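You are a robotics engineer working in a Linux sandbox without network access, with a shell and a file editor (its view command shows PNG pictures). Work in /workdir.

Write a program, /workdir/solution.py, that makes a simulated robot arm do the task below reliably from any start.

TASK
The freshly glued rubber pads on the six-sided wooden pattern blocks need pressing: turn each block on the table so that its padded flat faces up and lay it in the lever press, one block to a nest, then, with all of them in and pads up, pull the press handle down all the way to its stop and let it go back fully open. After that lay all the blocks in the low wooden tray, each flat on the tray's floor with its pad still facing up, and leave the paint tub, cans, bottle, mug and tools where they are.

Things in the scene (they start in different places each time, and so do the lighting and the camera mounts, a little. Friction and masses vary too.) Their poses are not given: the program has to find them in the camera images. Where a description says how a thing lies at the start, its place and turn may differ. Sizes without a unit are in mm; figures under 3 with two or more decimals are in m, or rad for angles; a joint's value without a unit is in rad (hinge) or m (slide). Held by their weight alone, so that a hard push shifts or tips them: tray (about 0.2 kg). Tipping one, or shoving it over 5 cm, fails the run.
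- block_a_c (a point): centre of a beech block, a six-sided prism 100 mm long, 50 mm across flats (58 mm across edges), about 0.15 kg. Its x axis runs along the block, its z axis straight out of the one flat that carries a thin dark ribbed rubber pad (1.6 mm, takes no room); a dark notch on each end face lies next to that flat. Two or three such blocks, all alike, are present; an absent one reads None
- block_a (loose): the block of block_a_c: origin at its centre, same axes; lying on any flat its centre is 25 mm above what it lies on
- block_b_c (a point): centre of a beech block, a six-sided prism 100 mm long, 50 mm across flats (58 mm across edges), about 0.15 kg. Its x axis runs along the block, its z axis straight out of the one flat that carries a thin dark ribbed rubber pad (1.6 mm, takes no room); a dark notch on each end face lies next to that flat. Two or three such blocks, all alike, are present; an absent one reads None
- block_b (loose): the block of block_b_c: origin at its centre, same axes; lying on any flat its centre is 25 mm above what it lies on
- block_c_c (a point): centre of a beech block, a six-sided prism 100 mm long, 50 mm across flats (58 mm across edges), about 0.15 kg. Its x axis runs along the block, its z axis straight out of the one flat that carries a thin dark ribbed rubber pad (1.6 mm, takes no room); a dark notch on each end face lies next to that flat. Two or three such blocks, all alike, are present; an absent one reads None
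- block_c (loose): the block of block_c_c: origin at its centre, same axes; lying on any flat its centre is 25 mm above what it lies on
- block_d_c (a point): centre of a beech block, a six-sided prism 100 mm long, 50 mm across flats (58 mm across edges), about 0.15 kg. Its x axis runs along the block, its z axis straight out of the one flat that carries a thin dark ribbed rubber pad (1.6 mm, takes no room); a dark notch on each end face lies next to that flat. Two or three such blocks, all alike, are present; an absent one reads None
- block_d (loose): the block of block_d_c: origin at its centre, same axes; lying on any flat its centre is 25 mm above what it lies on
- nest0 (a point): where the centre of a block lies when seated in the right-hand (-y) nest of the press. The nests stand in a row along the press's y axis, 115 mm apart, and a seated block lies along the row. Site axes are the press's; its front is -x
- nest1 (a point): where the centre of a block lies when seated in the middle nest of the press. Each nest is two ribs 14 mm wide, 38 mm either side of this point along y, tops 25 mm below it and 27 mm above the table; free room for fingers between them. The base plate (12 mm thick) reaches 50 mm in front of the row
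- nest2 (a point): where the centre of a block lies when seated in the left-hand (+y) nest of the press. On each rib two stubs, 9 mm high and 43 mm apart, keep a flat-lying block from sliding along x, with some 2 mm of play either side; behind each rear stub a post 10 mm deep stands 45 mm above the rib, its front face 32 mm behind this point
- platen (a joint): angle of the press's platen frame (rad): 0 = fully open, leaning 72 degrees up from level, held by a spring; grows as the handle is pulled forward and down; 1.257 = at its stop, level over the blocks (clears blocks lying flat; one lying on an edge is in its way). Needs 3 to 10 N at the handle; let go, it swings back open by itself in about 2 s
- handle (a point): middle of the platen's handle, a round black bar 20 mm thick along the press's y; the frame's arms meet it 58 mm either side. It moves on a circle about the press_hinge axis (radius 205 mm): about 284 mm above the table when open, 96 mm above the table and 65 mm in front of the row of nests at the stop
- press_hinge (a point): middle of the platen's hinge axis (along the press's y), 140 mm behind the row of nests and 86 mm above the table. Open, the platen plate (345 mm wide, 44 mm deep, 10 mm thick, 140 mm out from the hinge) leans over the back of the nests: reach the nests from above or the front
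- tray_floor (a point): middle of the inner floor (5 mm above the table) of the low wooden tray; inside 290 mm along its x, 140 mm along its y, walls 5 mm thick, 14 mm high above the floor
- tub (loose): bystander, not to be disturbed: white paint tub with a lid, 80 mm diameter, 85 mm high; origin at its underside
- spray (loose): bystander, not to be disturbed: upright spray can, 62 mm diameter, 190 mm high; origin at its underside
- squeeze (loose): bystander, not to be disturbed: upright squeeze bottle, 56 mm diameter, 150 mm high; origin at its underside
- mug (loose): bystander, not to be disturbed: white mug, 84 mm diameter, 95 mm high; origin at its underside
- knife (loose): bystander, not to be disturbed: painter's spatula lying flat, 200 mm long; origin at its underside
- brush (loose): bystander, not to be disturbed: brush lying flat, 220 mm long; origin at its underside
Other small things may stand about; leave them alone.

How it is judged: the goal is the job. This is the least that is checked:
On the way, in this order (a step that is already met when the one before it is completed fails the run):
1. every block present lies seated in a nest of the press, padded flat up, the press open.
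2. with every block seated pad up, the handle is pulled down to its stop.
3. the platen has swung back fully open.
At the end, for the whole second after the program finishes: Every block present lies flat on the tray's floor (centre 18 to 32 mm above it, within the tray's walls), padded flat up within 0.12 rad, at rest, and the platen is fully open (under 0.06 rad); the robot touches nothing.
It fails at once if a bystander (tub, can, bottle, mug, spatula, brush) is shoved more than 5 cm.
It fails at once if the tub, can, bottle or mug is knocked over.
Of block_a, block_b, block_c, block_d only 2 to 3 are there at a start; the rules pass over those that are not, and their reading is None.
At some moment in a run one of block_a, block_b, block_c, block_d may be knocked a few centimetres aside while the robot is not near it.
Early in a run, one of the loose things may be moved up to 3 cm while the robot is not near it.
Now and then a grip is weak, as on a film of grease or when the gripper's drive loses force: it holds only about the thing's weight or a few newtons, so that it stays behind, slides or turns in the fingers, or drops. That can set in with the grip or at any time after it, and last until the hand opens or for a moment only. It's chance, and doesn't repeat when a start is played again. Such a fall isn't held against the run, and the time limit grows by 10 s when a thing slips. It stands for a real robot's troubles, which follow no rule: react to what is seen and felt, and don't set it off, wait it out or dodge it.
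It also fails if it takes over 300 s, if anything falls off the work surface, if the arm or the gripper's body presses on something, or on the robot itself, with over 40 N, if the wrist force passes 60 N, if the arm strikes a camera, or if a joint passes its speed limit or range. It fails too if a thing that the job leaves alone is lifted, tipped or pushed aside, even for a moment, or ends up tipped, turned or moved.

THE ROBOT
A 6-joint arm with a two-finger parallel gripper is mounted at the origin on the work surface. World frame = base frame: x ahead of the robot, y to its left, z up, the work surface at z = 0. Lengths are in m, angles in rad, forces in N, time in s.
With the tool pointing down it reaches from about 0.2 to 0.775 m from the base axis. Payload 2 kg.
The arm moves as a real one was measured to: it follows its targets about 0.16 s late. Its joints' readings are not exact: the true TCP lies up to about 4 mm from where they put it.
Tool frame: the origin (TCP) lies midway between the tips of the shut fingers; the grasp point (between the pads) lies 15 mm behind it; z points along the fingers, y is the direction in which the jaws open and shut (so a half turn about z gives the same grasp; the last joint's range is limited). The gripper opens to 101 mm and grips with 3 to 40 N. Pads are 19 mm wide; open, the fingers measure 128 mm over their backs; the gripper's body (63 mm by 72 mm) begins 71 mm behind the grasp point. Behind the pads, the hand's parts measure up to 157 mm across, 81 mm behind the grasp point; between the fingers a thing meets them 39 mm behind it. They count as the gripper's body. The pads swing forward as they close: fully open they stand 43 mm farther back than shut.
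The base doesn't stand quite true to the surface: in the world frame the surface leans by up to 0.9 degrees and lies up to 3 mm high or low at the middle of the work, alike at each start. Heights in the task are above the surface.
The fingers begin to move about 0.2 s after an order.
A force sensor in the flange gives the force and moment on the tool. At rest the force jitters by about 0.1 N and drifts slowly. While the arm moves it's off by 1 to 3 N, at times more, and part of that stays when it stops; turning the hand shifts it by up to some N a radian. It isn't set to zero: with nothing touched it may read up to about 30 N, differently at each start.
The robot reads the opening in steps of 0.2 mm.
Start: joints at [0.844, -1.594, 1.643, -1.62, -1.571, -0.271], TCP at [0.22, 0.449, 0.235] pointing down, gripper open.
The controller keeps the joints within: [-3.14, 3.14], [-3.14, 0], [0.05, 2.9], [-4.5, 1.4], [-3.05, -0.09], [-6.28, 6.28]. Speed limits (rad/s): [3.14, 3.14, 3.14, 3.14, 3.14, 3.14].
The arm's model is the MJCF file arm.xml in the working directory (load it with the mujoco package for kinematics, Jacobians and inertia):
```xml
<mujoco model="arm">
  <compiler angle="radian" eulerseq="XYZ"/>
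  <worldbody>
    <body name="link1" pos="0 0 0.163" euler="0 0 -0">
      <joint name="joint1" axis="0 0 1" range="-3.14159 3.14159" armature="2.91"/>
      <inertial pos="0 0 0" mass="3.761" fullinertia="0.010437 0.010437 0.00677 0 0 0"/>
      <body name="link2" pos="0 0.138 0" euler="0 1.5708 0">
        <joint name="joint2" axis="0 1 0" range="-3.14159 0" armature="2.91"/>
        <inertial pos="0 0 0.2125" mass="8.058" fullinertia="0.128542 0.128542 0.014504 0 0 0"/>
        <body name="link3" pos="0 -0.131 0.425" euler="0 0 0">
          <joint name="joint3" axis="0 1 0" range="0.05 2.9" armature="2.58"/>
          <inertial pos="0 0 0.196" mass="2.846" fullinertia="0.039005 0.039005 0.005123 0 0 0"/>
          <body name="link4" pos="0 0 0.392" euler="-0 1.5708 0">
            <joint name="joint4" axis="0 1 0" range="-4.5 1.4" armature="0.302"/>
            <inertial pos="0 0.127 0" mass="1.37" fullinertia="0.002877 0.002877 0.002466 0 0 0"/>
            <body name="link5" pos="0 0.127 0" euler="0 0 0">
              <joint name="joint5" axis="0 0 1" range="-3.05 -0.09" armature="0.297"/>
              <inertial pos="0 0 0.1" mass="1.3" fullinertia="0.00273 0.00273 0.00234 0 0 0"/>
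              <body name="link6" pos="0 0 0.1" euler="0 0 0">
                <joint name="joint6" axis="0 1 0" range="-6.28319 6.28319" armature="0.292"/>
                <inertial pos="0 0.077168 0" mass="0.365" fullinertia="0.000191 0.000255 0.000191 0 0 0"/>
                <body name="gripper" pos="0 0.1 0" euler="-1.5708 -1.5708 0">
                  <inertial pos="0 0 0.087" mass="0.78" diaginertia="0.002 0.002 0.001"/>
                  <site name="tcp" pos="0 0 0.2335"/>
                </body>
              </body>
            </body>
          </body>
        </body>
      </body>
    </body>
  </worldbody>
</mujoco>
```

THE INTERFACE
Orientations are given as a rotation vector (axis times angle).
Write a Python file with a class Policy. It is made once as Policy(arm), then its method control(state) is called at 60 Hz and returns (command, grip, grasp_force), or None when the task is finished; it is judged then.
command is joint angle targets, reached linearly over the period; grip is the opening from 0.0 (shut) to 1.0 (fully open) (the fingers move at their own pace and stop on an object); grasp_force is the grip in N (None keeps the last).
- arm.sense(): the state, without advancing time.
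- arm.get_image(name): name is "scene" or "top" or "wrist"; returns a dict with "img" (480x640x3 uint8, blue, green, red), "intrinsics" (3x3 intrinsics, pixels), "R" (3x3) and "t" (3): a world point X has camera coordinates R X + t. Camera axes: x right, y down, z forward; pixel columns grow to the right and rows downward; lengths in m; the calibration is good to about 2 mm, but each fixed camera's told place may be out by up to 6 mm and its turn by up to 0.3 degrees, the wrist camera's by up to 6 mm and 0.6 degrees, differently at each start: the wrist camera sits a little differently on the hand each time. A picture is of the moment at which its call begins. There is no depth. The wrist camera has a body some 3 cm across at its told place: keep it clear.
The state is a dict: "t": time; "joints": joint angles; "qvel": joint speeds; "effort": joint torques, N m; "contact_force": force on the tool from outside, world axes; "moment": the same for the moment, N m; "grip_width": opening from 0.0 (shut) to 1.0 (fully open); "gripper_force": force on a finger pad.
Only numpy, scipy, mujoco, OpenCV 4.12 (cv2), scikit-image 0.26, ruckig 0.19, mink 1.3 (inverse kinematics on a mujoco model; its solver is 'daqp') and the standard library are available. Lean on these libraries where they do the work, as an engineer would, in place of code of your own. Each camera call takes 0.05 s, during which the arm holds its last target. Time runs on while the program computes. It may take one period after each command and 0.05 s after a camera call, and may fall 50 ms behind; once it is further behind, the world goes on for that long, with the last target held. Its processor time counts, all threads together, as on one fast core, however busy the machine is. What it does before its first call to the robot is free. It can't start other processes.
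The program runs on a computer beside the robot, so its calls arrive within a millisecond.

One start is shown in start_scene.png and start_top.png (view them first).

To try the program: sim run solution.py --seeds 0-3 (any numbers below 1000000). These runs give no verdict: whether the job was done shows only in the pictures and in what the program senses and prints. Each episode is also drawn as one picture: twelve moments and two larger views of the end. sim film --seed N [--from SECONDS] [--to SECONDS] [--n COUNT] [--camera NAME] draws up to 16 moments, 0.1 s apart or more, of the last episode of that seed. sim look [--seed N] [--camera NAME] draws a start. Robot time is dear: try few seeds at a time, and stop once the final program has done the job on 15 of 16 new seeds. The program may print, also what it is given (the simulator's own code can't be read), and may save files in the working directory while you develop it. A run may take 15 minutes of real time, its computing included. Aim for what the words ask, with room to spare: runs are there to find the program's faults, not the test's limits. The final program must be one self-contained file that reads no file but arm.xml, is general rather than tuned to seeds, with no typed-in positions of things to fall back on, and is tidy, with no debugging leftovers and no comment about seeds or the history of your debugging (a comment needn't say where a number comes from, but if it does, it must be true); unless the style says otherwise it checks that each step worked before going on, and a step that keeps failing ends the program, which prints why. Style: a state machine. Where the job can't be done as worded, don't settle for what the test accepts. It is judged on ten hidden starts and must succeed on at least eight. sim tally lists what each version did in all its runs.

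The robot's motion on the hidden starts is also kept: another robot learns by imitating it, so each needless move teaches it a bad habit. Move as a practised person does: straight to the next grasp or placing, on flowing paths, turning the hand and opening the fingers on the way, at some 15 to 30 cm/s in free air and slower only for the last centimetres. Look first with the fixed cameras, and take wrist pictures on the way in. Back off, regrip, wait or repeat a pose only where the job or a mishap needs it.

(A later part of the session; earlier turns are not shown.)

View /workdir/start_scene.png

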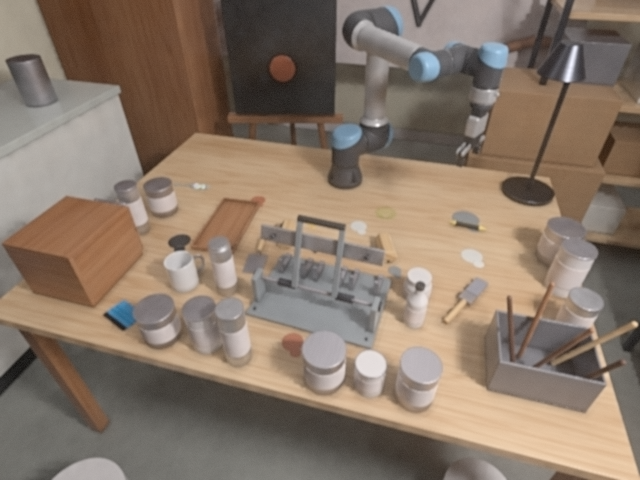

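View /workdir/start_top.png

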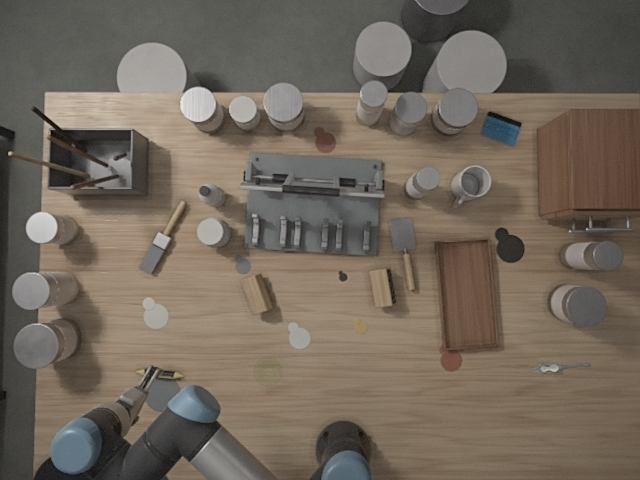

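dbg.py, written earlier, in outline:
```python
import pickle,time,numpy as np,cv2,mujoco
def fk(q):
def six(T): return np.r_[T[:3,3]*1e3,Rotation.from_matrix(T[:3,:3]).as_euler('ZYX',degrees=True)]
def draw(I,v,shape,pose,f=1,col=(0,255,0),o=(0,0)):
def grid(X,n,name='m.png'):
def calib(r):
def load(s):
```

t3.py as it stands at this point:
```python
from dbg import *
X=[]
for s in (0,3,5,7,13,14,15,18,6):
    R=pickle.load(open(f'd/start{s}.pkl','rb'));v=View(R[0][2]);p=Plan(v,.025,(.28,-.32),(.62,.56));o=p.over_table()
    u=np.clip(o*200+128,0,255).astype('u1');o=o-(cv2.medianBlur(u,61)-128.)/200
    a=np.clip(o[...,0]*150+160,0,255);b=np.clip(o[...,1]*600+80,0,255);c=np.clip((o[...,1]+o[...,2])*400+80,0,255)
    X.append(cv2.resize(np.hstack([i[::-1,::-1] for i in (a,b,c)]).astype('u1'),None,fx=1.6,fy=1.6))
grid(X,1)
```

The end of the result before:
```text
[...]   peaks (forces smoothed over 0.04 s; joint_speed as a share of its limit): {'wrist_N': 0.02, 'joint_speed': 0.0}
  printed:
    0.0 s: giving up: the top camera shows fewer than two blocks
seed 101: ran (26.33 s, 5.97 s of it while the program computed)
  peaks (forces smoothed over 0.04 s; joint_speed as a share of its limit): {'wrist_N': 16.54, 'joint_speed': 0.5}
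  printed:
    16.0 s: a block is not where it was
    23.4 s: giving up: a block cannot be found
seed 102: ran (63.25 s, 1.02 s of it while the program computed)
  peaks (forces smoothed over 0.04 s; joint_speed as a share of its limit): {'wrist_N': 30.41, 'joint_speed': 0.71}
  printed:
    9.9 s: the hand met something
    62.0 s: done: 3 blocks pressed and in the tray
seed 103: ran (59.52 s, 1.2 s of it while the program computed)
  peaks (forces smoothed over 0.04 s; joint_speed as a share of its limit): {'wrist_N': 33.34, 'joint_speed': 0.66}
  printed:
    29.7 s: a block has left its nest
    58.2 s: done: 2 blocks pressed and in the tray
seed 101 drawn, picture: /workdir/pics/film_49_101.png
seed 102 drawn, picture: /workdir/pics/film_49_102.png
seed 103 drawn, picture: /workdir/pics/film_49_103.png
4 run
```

```bash
cd /workdir && cat probe3.py; ls d | grep -v run | head -30; history | tail -1; python3 -c "
import cv2,numpy as np
cv2.imwrite('m.png',np.vstack([cv2.resize(cv2.imread(f'pics/film_49_{s}.png')[675:],None,fx=1.5,fy=1.5) for s in (100,101)]))"
```

View /workdir/m.png

```text
import pickle, time
class Policy:
    def __init__(s,arm): s.arm=arm
    def control(s,st):
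        f=f'd/s_{time.time():.3f}.pkl'
        pickle.dump([(n,s.arm.sense(),s.arm.get_image(n)) for n in('top','scene','wrist')],open(f,'wb')); print(f)
cal.pkl
grip2.pkl
p_1799218459.38.pkl
p_1799218459.91.pkl
p_1799218460.75.pkl
start0.pkl
start1.pkl
start10.pkl
start11.pkl
start12.pkl
start13.pkl
start14.pkl
start15.pkl
start16.pkl
start17.pkl
start18.pkl
start19.pkl
start2.pkl
start3.pkl
start4.pkl
start5.pkl
start6.pkl
start7.pkl
start8.pkl
start9.pkl
views.pkl
[ WARN:0@0.006] global loadsave.cpp:275 findDecoder imread_('pics/film_49_100.png'): can't open/read file: check file path/integrity
Traceback (most recent call last):
  File "<string>", line 3, in <module>
    cv2.imwrite('m.png',np.vstack([cv2.resize(cv2.imread(f'pics/film_49_{s}.png')[675:],None,fx=1.5,fy=1.5) for s in (100,101)]))
                                              ~~~~~~~~~~~~~~~~~~~~~~~~~~~~~~~~~~~^^^^^^
TypeError: 'NoneType' object is not subscriptable
```

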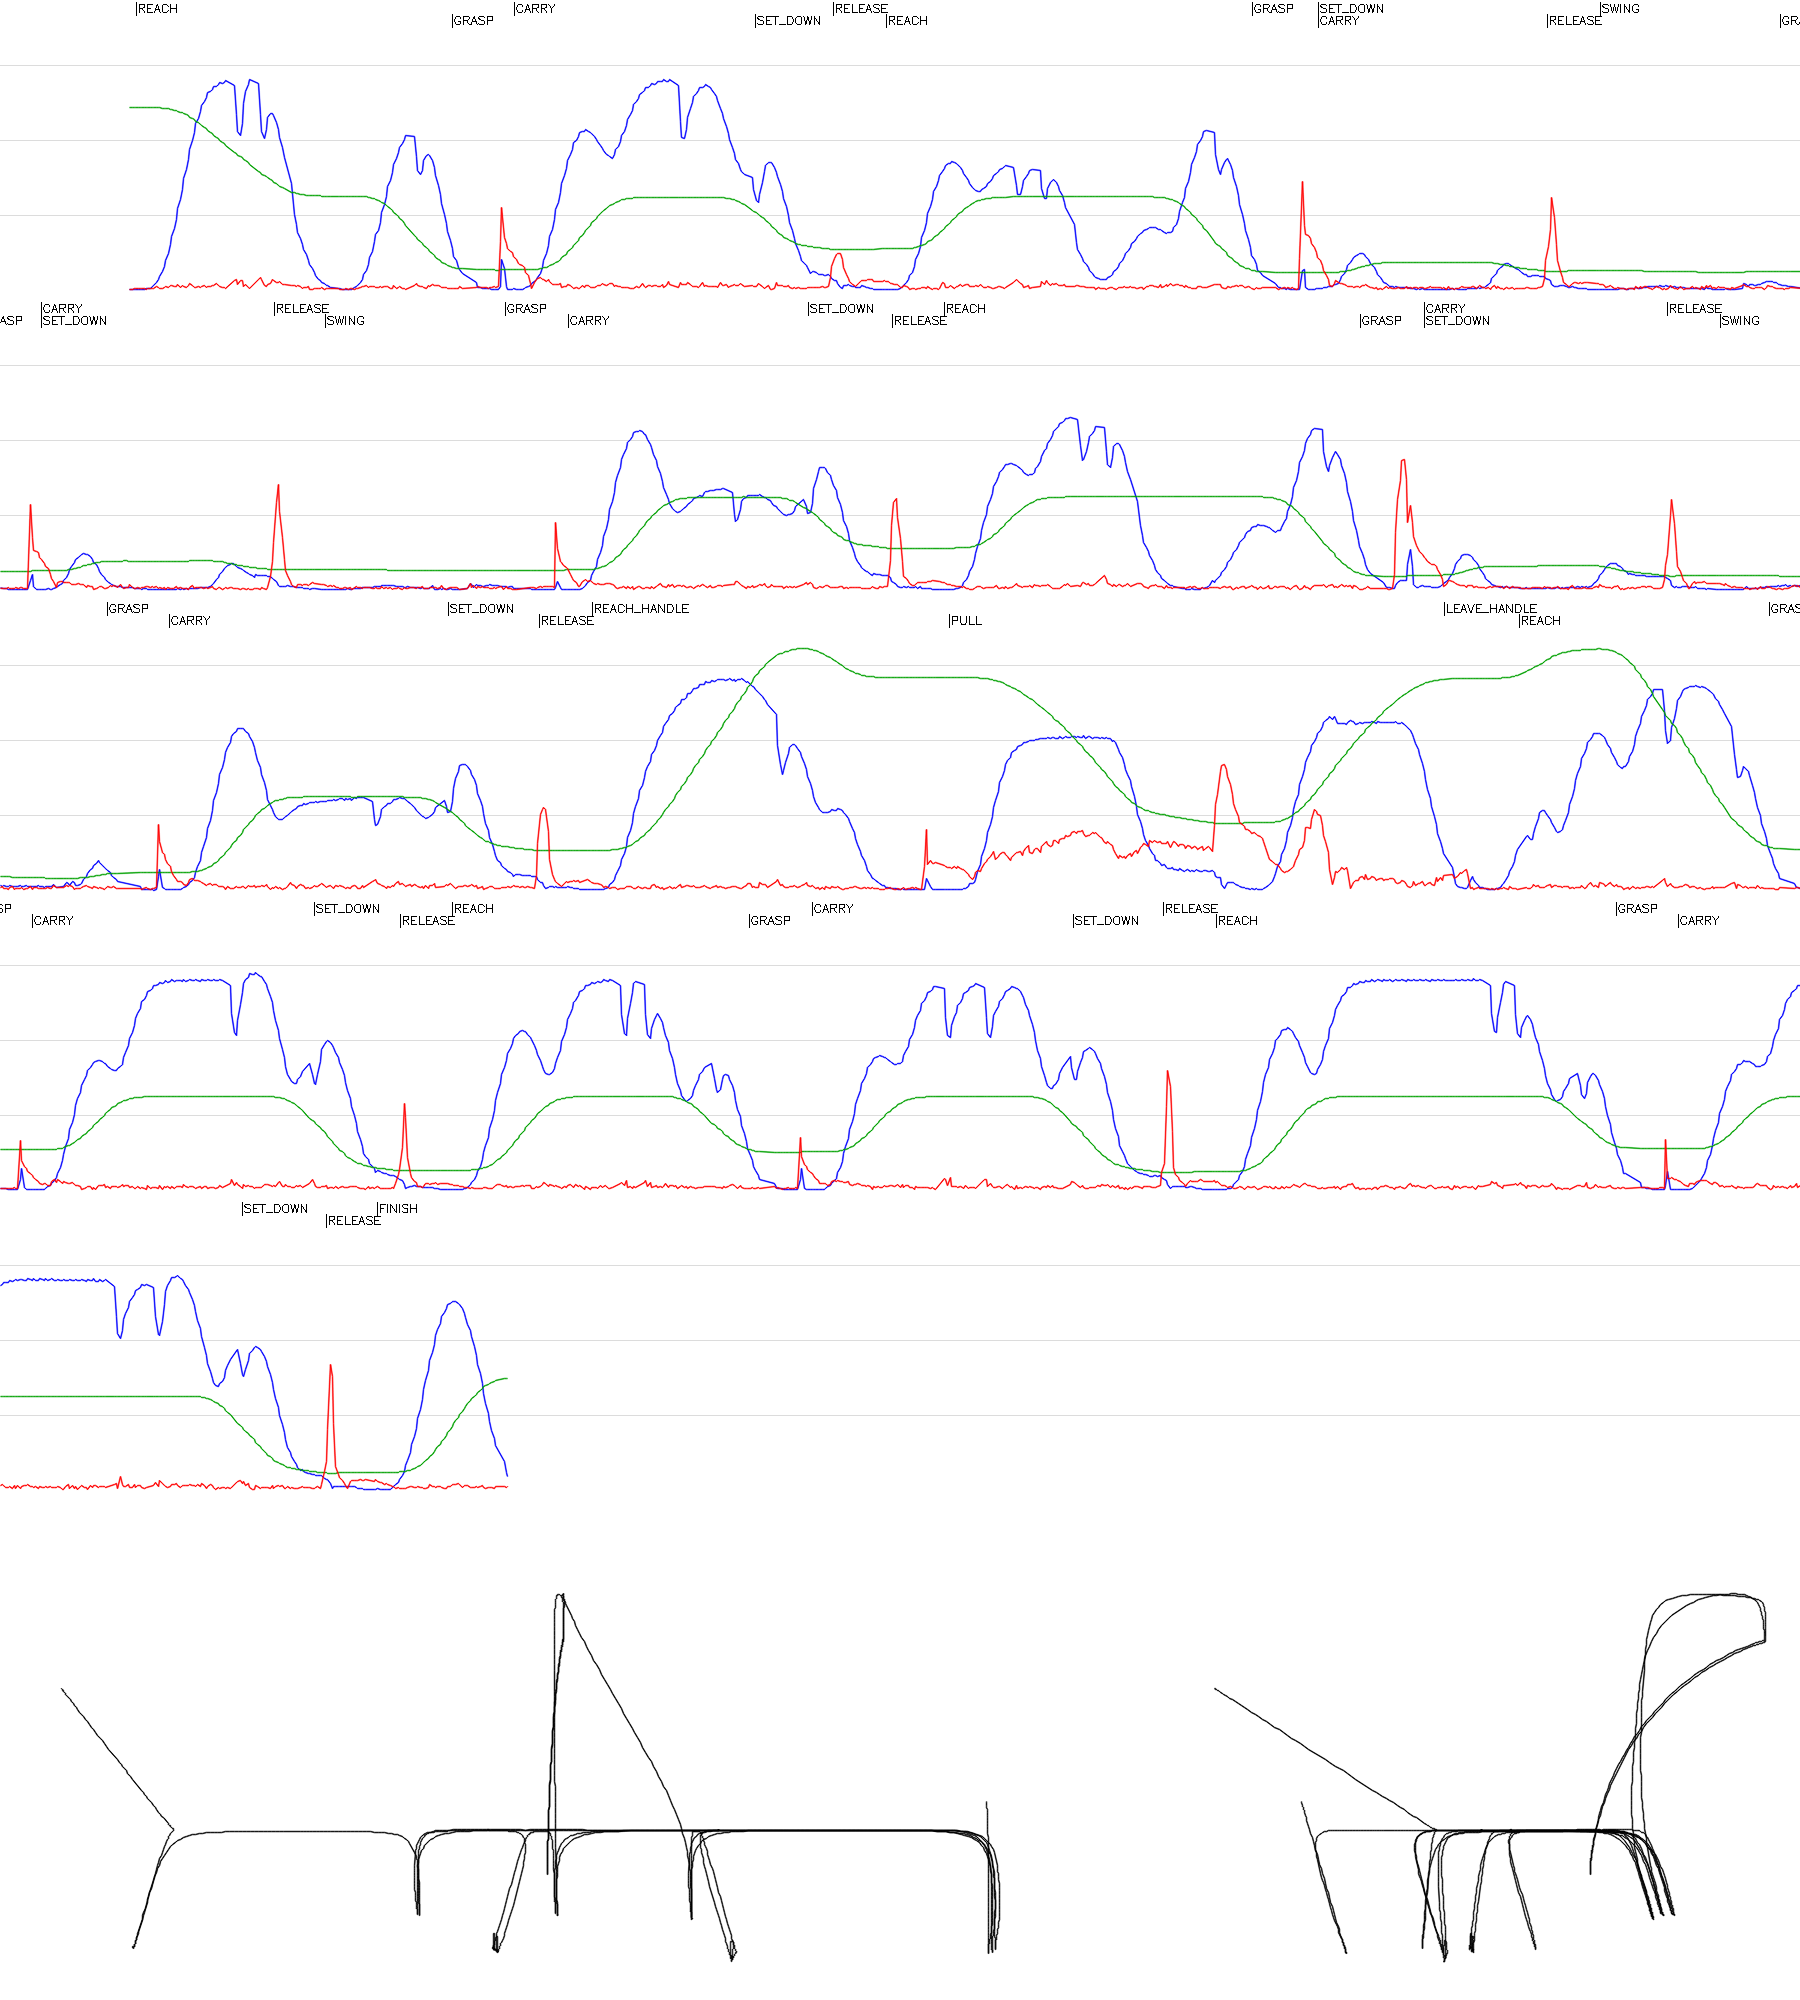

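```bash
cd /workdir && cat > stills.sh <<'E'
sim run probe3.py --seeds $1 > o3.txt
python3 - <<'P'
import re,os
for s,f in re.findall(r'seed (\d+): .*?(d/s_[\d.]+pkl)',open('o3.txt').read(),re.S):os.rename(f,f'd/start{s}.pkl');print(s,end=' ')
P
tail -2 o3.txt
E
sh stills.sh 100-103; sh stills.sh 20-39;  sh stills.sh 40-55
cat > t17.py <<'E'
from dbg import *
import sys
def start(s):
    R=pickle.load(open(f'd/start{s}.pkl','rb'))
    class A:
        def get_image(s,n):return R[['top','scene','wrist'].index(n)][2]
        def sense(s):return R[2][1]
    r=Robot(A());r.sense(R[0][1]);t,c=r.fixed_view('top'),r.fixed_view('scene');t.img=R[0][2]['img'];c.img=R[1][2]['img'];return r,t,c
def seeds(a):return [s for x in a for s in range(int(x.split('-')[0]),int(x.split('-')[-1])+1)]
if __name__=='__main__':
  X=[]
  for s in seeds(sys.argv[1:]):
    r,v,c=start(s);I=v.img.copy();b=Bench.__new__(Bench);b.blocks=[]
    try:b.__init__(v,c);r.calibrate(r.wrist_view())
    except Failure as f:print(s,f)
    for f in b.blocks+[b.press,b.tray]:draw(I,v,f.shape,f.pose)
    I=I[150:410,90:570];cv2.putText(I,str(s),(5,20),0,.6,(0,255,255),2);X.append(I)
  grid(X,4)
E
python3 t17.py 100-103 20-39
```

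View /workdir/m.png

```text
100 101 102 103     d/s_1799222873.166.pkl
4 run
20 21 22 23 24 25 26 27 28 29 30 31 32 33 34 35 36 37 38 39     d/s_1799222891.428.pkl
20 run
40     d/s_1799222907.462.pkl
16 run
100 the top camera shows fewer than two blocks
34 the top camera shows fewer than two blocks
Traceback (most recent call last):
  File "<stdin>", line 2, in <module>
FileNotFoundError: [Errno 2] No such file or directory: 'd/s_1799222895.346.pkl' -> 'd/start41.pkl'
```

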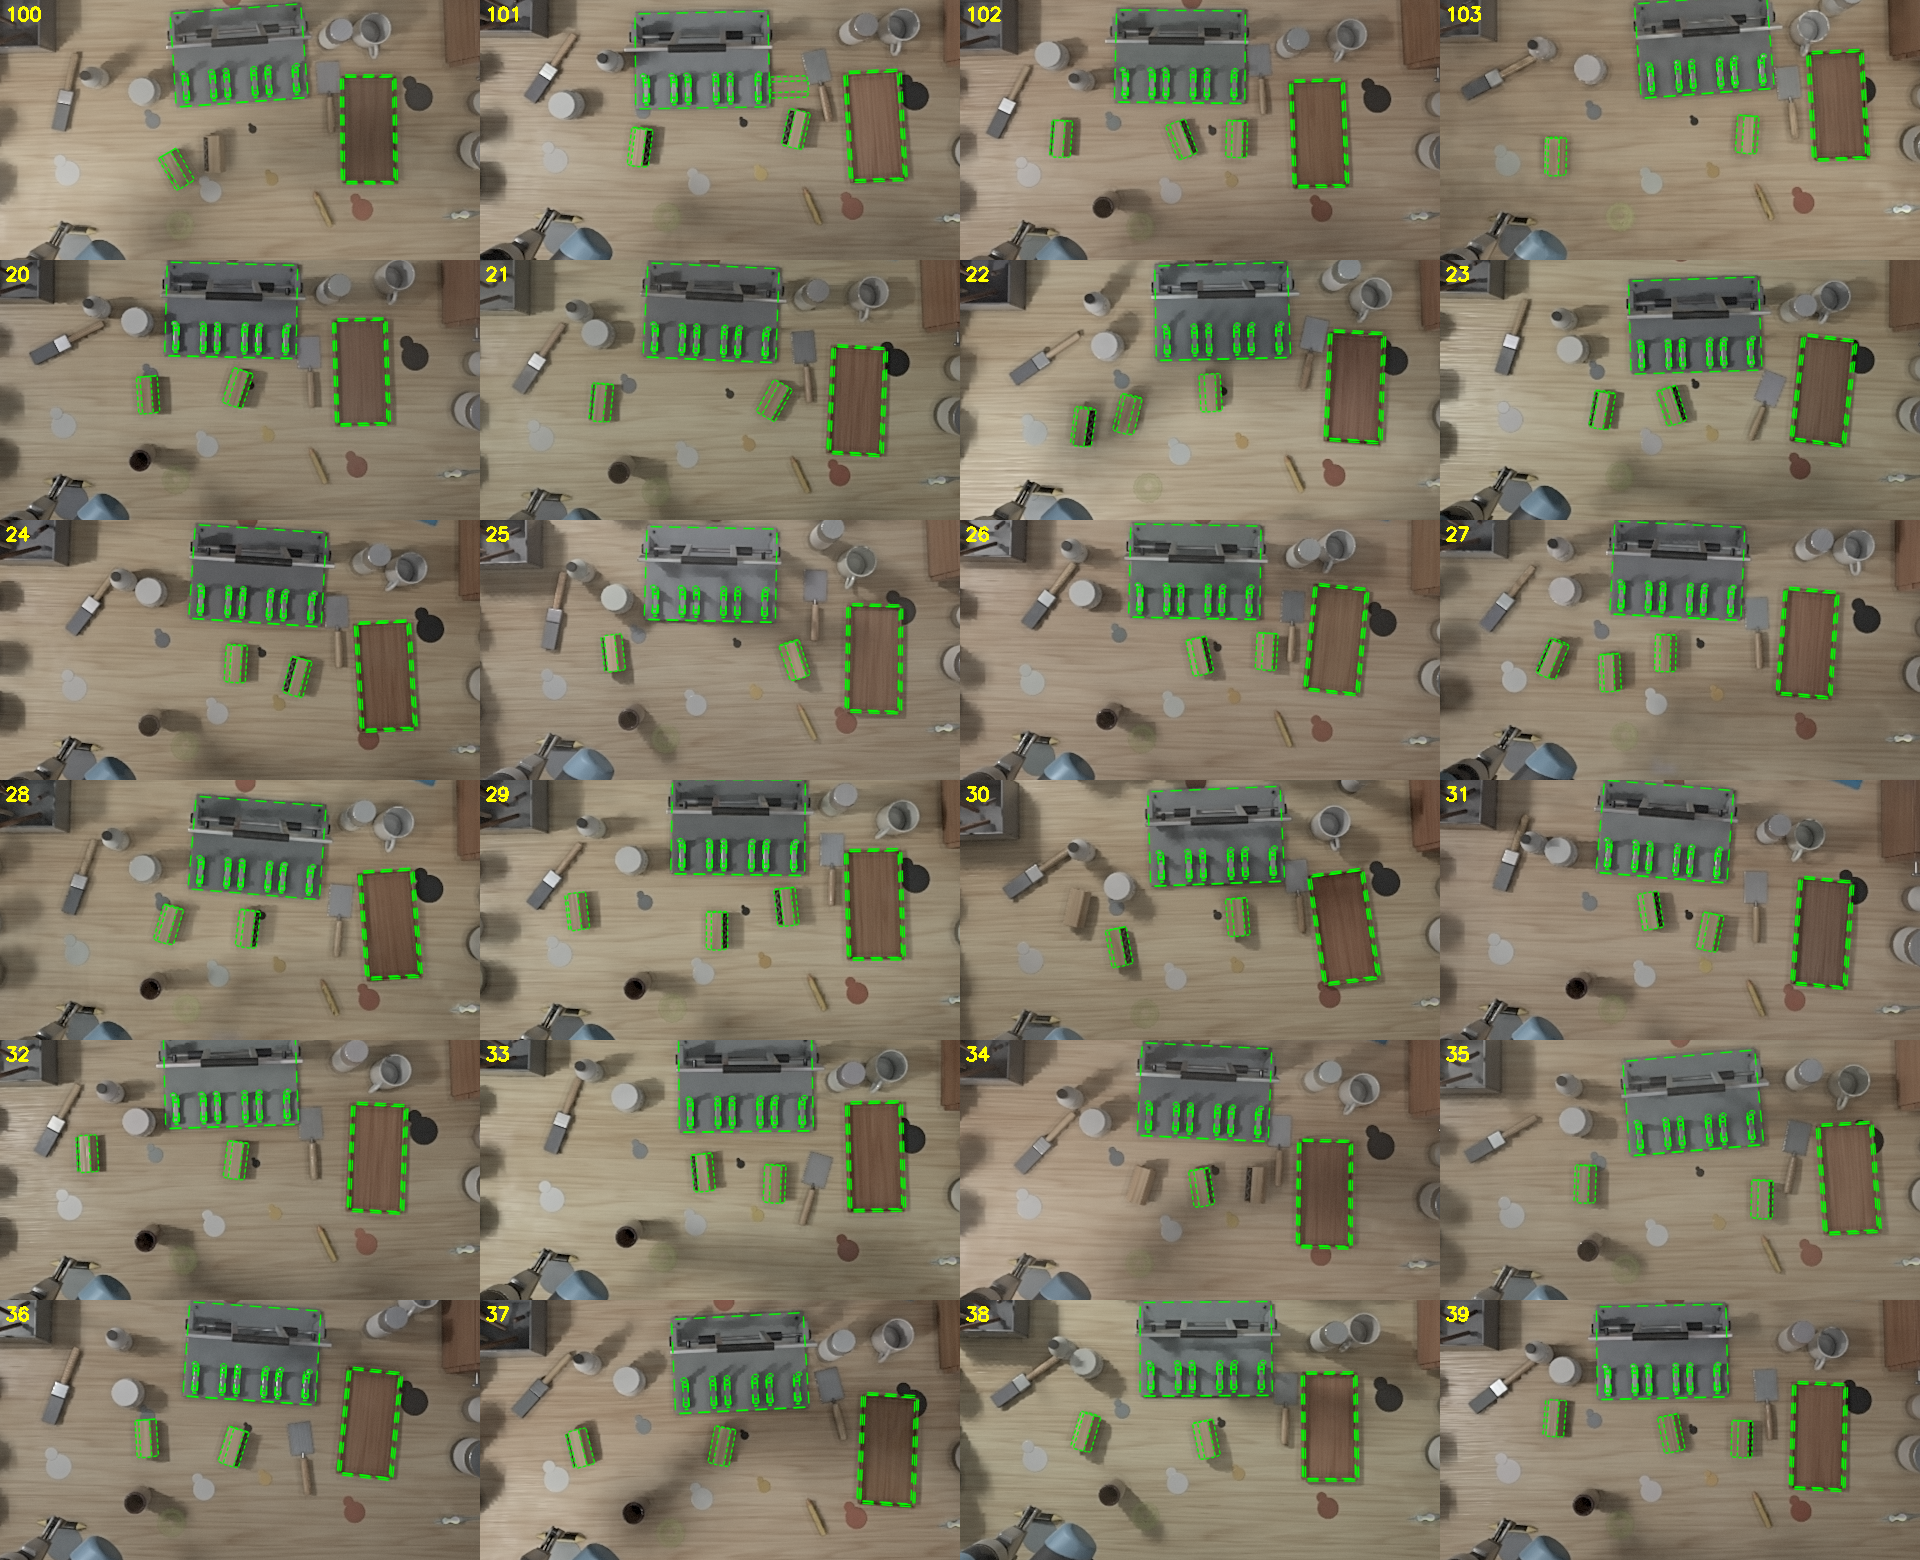

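```bash
cd /workdir && python3 - <<'P'
import re,os
for s,f in re.findall(r'seed (\d+): .*?(d/s_[\d.]+pkl)',open('o3.txt').read(),re.S):
    if os.path.exists(f):os.rename(f,f'd/start{s}.pkl');print(s,end=' ')
P
sed -i 's/time():.3f/time():.6f/' probe3.py
cat > t18.py <<'E'
from t17 import *
X=[]
for s,px in((100,(213,153)),(30,(118,128)),(34,(178,144)),(34,(295,145)),(101,(310,86))):
    r,v,c=start(s);d=v.pose[:3,:3]@np.linalg.inv(v.intrinsics)@(px[0]+90,px[1]+150,1);p=v.pose[:3,3]+d*(.025-v.pose[2,3])/d[2];print(s,p)
    G=block_guesses(Plan(v,APOTHEM,(0.2,-0.55),(0.75,0.6)),200);best=None
    for i,g in enumerate(G):
        if np.linalg.norm(g[:3,3]-p)<.03:
            f=fit_block(v,g,Bench.TOP_SPREAD);sd=fit_edges(c,BLOCK,f.pose,(.006,.006,.002,.001,.001,.02))
            print('  ',i,six(g)[[0,1,3]],f'L0 {block_likeness(v,g):.2f}',six(f.pose)[[0,1,3,5]],f'score {f.score:.2f} L {block_likeness(v,f.pose):.2f} side {sd.score:.2f}')
            if best is None or f.score>best.score:best=f
    for w in(v,c):
        o=(w.project(p)-40).astype(int);I=cv2.resize(w.img[o[1]:o[1]+80,o[0]:o[0]+80],None,fx=4.5,fy=4.5,interpolation=2);X.append(I.copy())
        if best:draw(I,w,BLOCK,best.pose,4.5,o=o)
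        X.append(I)
grid(X,4)
E
python3 t18.py
```

View /workdir/m.png

```text
42 43 44 45 46 47 48 49 50 51 52 53 54 55 100 [0.4  0.1  0.02]
   3 [405.  107.5   0. ] L0 0.42 [402.86  97.97   0.98  -0.  ] score 0.63 L 0.41 side 0.52
   5 [405.  95. 174.] L0 0.55 [403.83  97.7  179.7    0.  ] score 0.62 L 0.48 side 0.50
30 [0.5  0.38 0.02]
   23 [495. 385. 162.] L0 0.82 [497.17 381.34 165.83  -0.  ] score 0.49 L 0.81 side 0.29
34 [0.43 0.21 0.02]
   3 [430. 210. 168.] L0 0.70 [426.17 203.28 167.46  -0.  ] score 0.40 L 0.80 side 0.48
   9 [427.5 180.  168. ] L0 0.37 [422.75 180.16 168.76  -0.  ] score 0.31 L 0.50 side 0.51
34 [ 0.43 -0.12  0.02]
   0 [ 435.  -112.5    0. ] L0 0.24 [ 433.97 -116.37   -2.55   -0.  ] score 0.69 L 0.28 side 0.42
   5 [ 435.  -137.5  174. ] L0 0.62 [ 433.85 -132.75  175.54    0.  ] score 0.36 L 0.61 side 0.31
   51 [ 405.  -112.5    6. ] L0 0.17 [ 406.49 -115.54   -0.26   -0.  ] score 0.46 L 0.27 side 0.36
101 [ 0.57 -0.13  0.02]
   5 [ 572.5 -125.    96. ] L0 0.72 [ 571.19 -120.25   92.65   -0.  ] score 0.46 L 0.81 side 0.36
   160 [ 587.5 -100.    42. ] L0 0.28 [582.47 -97.47  44.54  -0.  ] score 0.24 L 0.42 side 0.22
```

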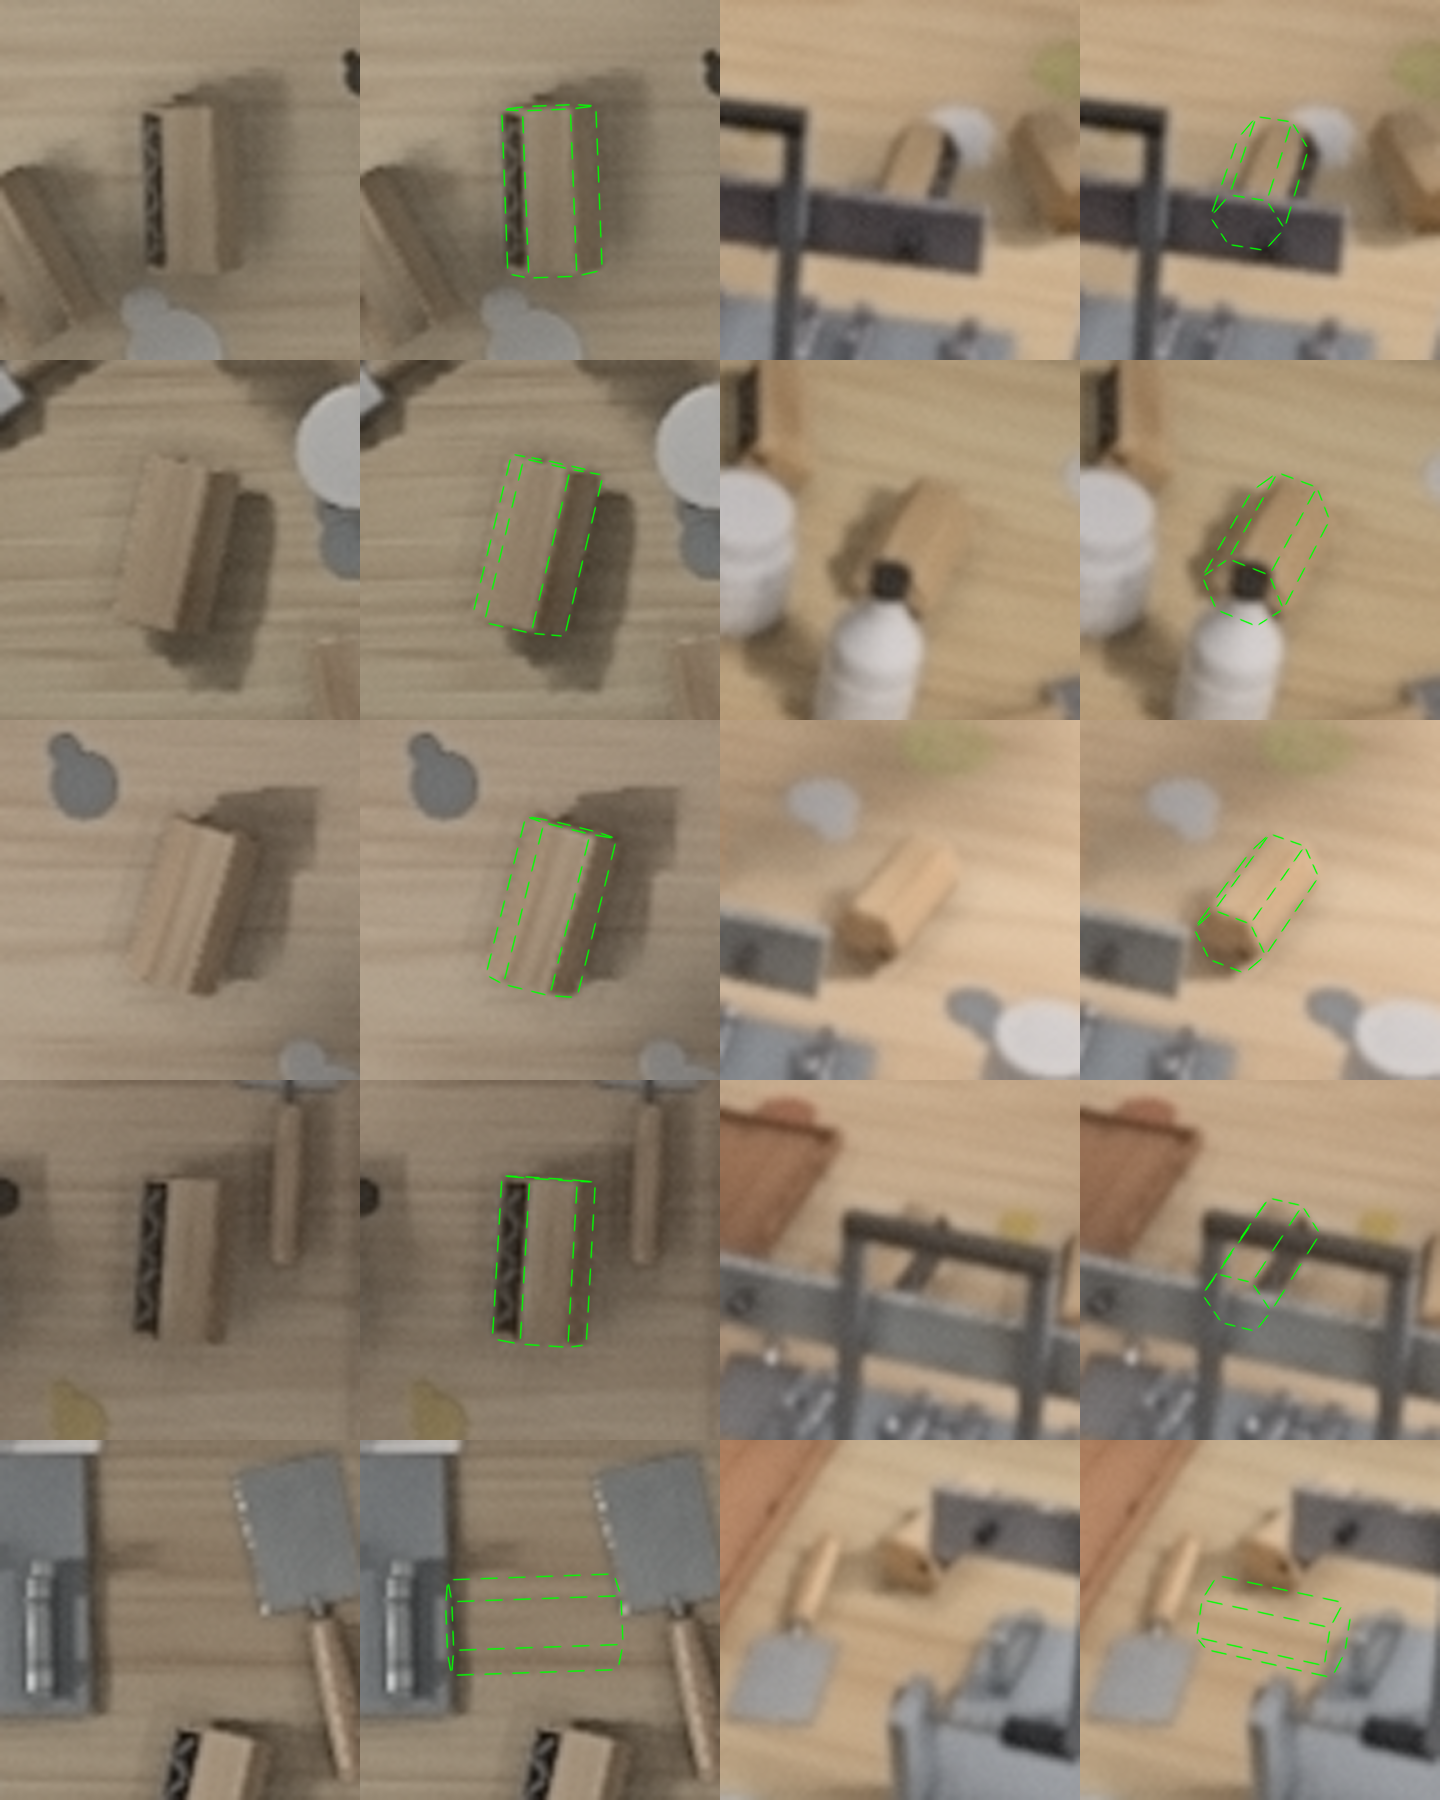

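```bash
cd /workdir && python3 t17.py 40 42-55; cat > t19.py <<'E'
from t17 import *
from multiprocessing import Pool
def one(s):
    r,v,c=start(s);b=Bench.__new__(Bench);b.blocks=[]
    try:b.__init__(v,c)
    except Failure:pass
    G=block_guesses(Plan(v,APOTHEM,(0.2,-0.55),(0.75,0.6)),60)
    return s,[k.pose for k in b.blocks],b.press.pose,b.tray.pose,[(i,g,block_likeness(v,g),f.pose,f.score) for i,g in enumerate(G) for f in [fit_block(v,g,Bench.TOP_SPREAD)]]
pickle.dump(Pool(4).map(one,seeds(['0-40','42-55','100-103'])),open('d/cand.pkl','wb'))
E
python3 t19.py
```

View /workdir/m.png

```text
50 the top camera shows fewer than two blocks
51 the top camera does not show both the press and the tray
Traceback (most recent call last):
  File "/workdir/t17.py", line 16, in <module>
    for f in b.blocks+[b.press,b.tray]:draw(I,v,f.shape,f.pose)
                       ^^^^^^^
AttributeError: 'Bench' object has no attribute 'press'
multiprocessing.pool.RemoteTraceback: 
"""
Traceback (most recent call last):
  File "/workdir/t19.py", line 8, in one
    return s,[k.pose for k in b.blocks],b.press.pose,b.tray.pose,[(i,g,block_likeness(v,g),f.pose,f.score) for i,g in enumerate(G) for f in [fit_block(v,g,Bench.TOP_SPREAD)]]
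                                        ^^^^^^^
AttributeError: 'Bench' object has no attribute 'press'
"""

The above exception was the direct cause of the following exception:

Traceback (most recent call last):
  File "/workdir/t19.py", line 9, in <module>
    pickle.dump(Pool(4).map(one,seeds(['0-40','42-55','100-103'])),open('d/cand.pkl','wb'))
                ~~~~~~~~~~~^^^^^^^^^^^^^^^^^^^^^^^^^^^^^^^^^^^^^^^
AttributeError: 'Bench' object has no attribute 'press'
```

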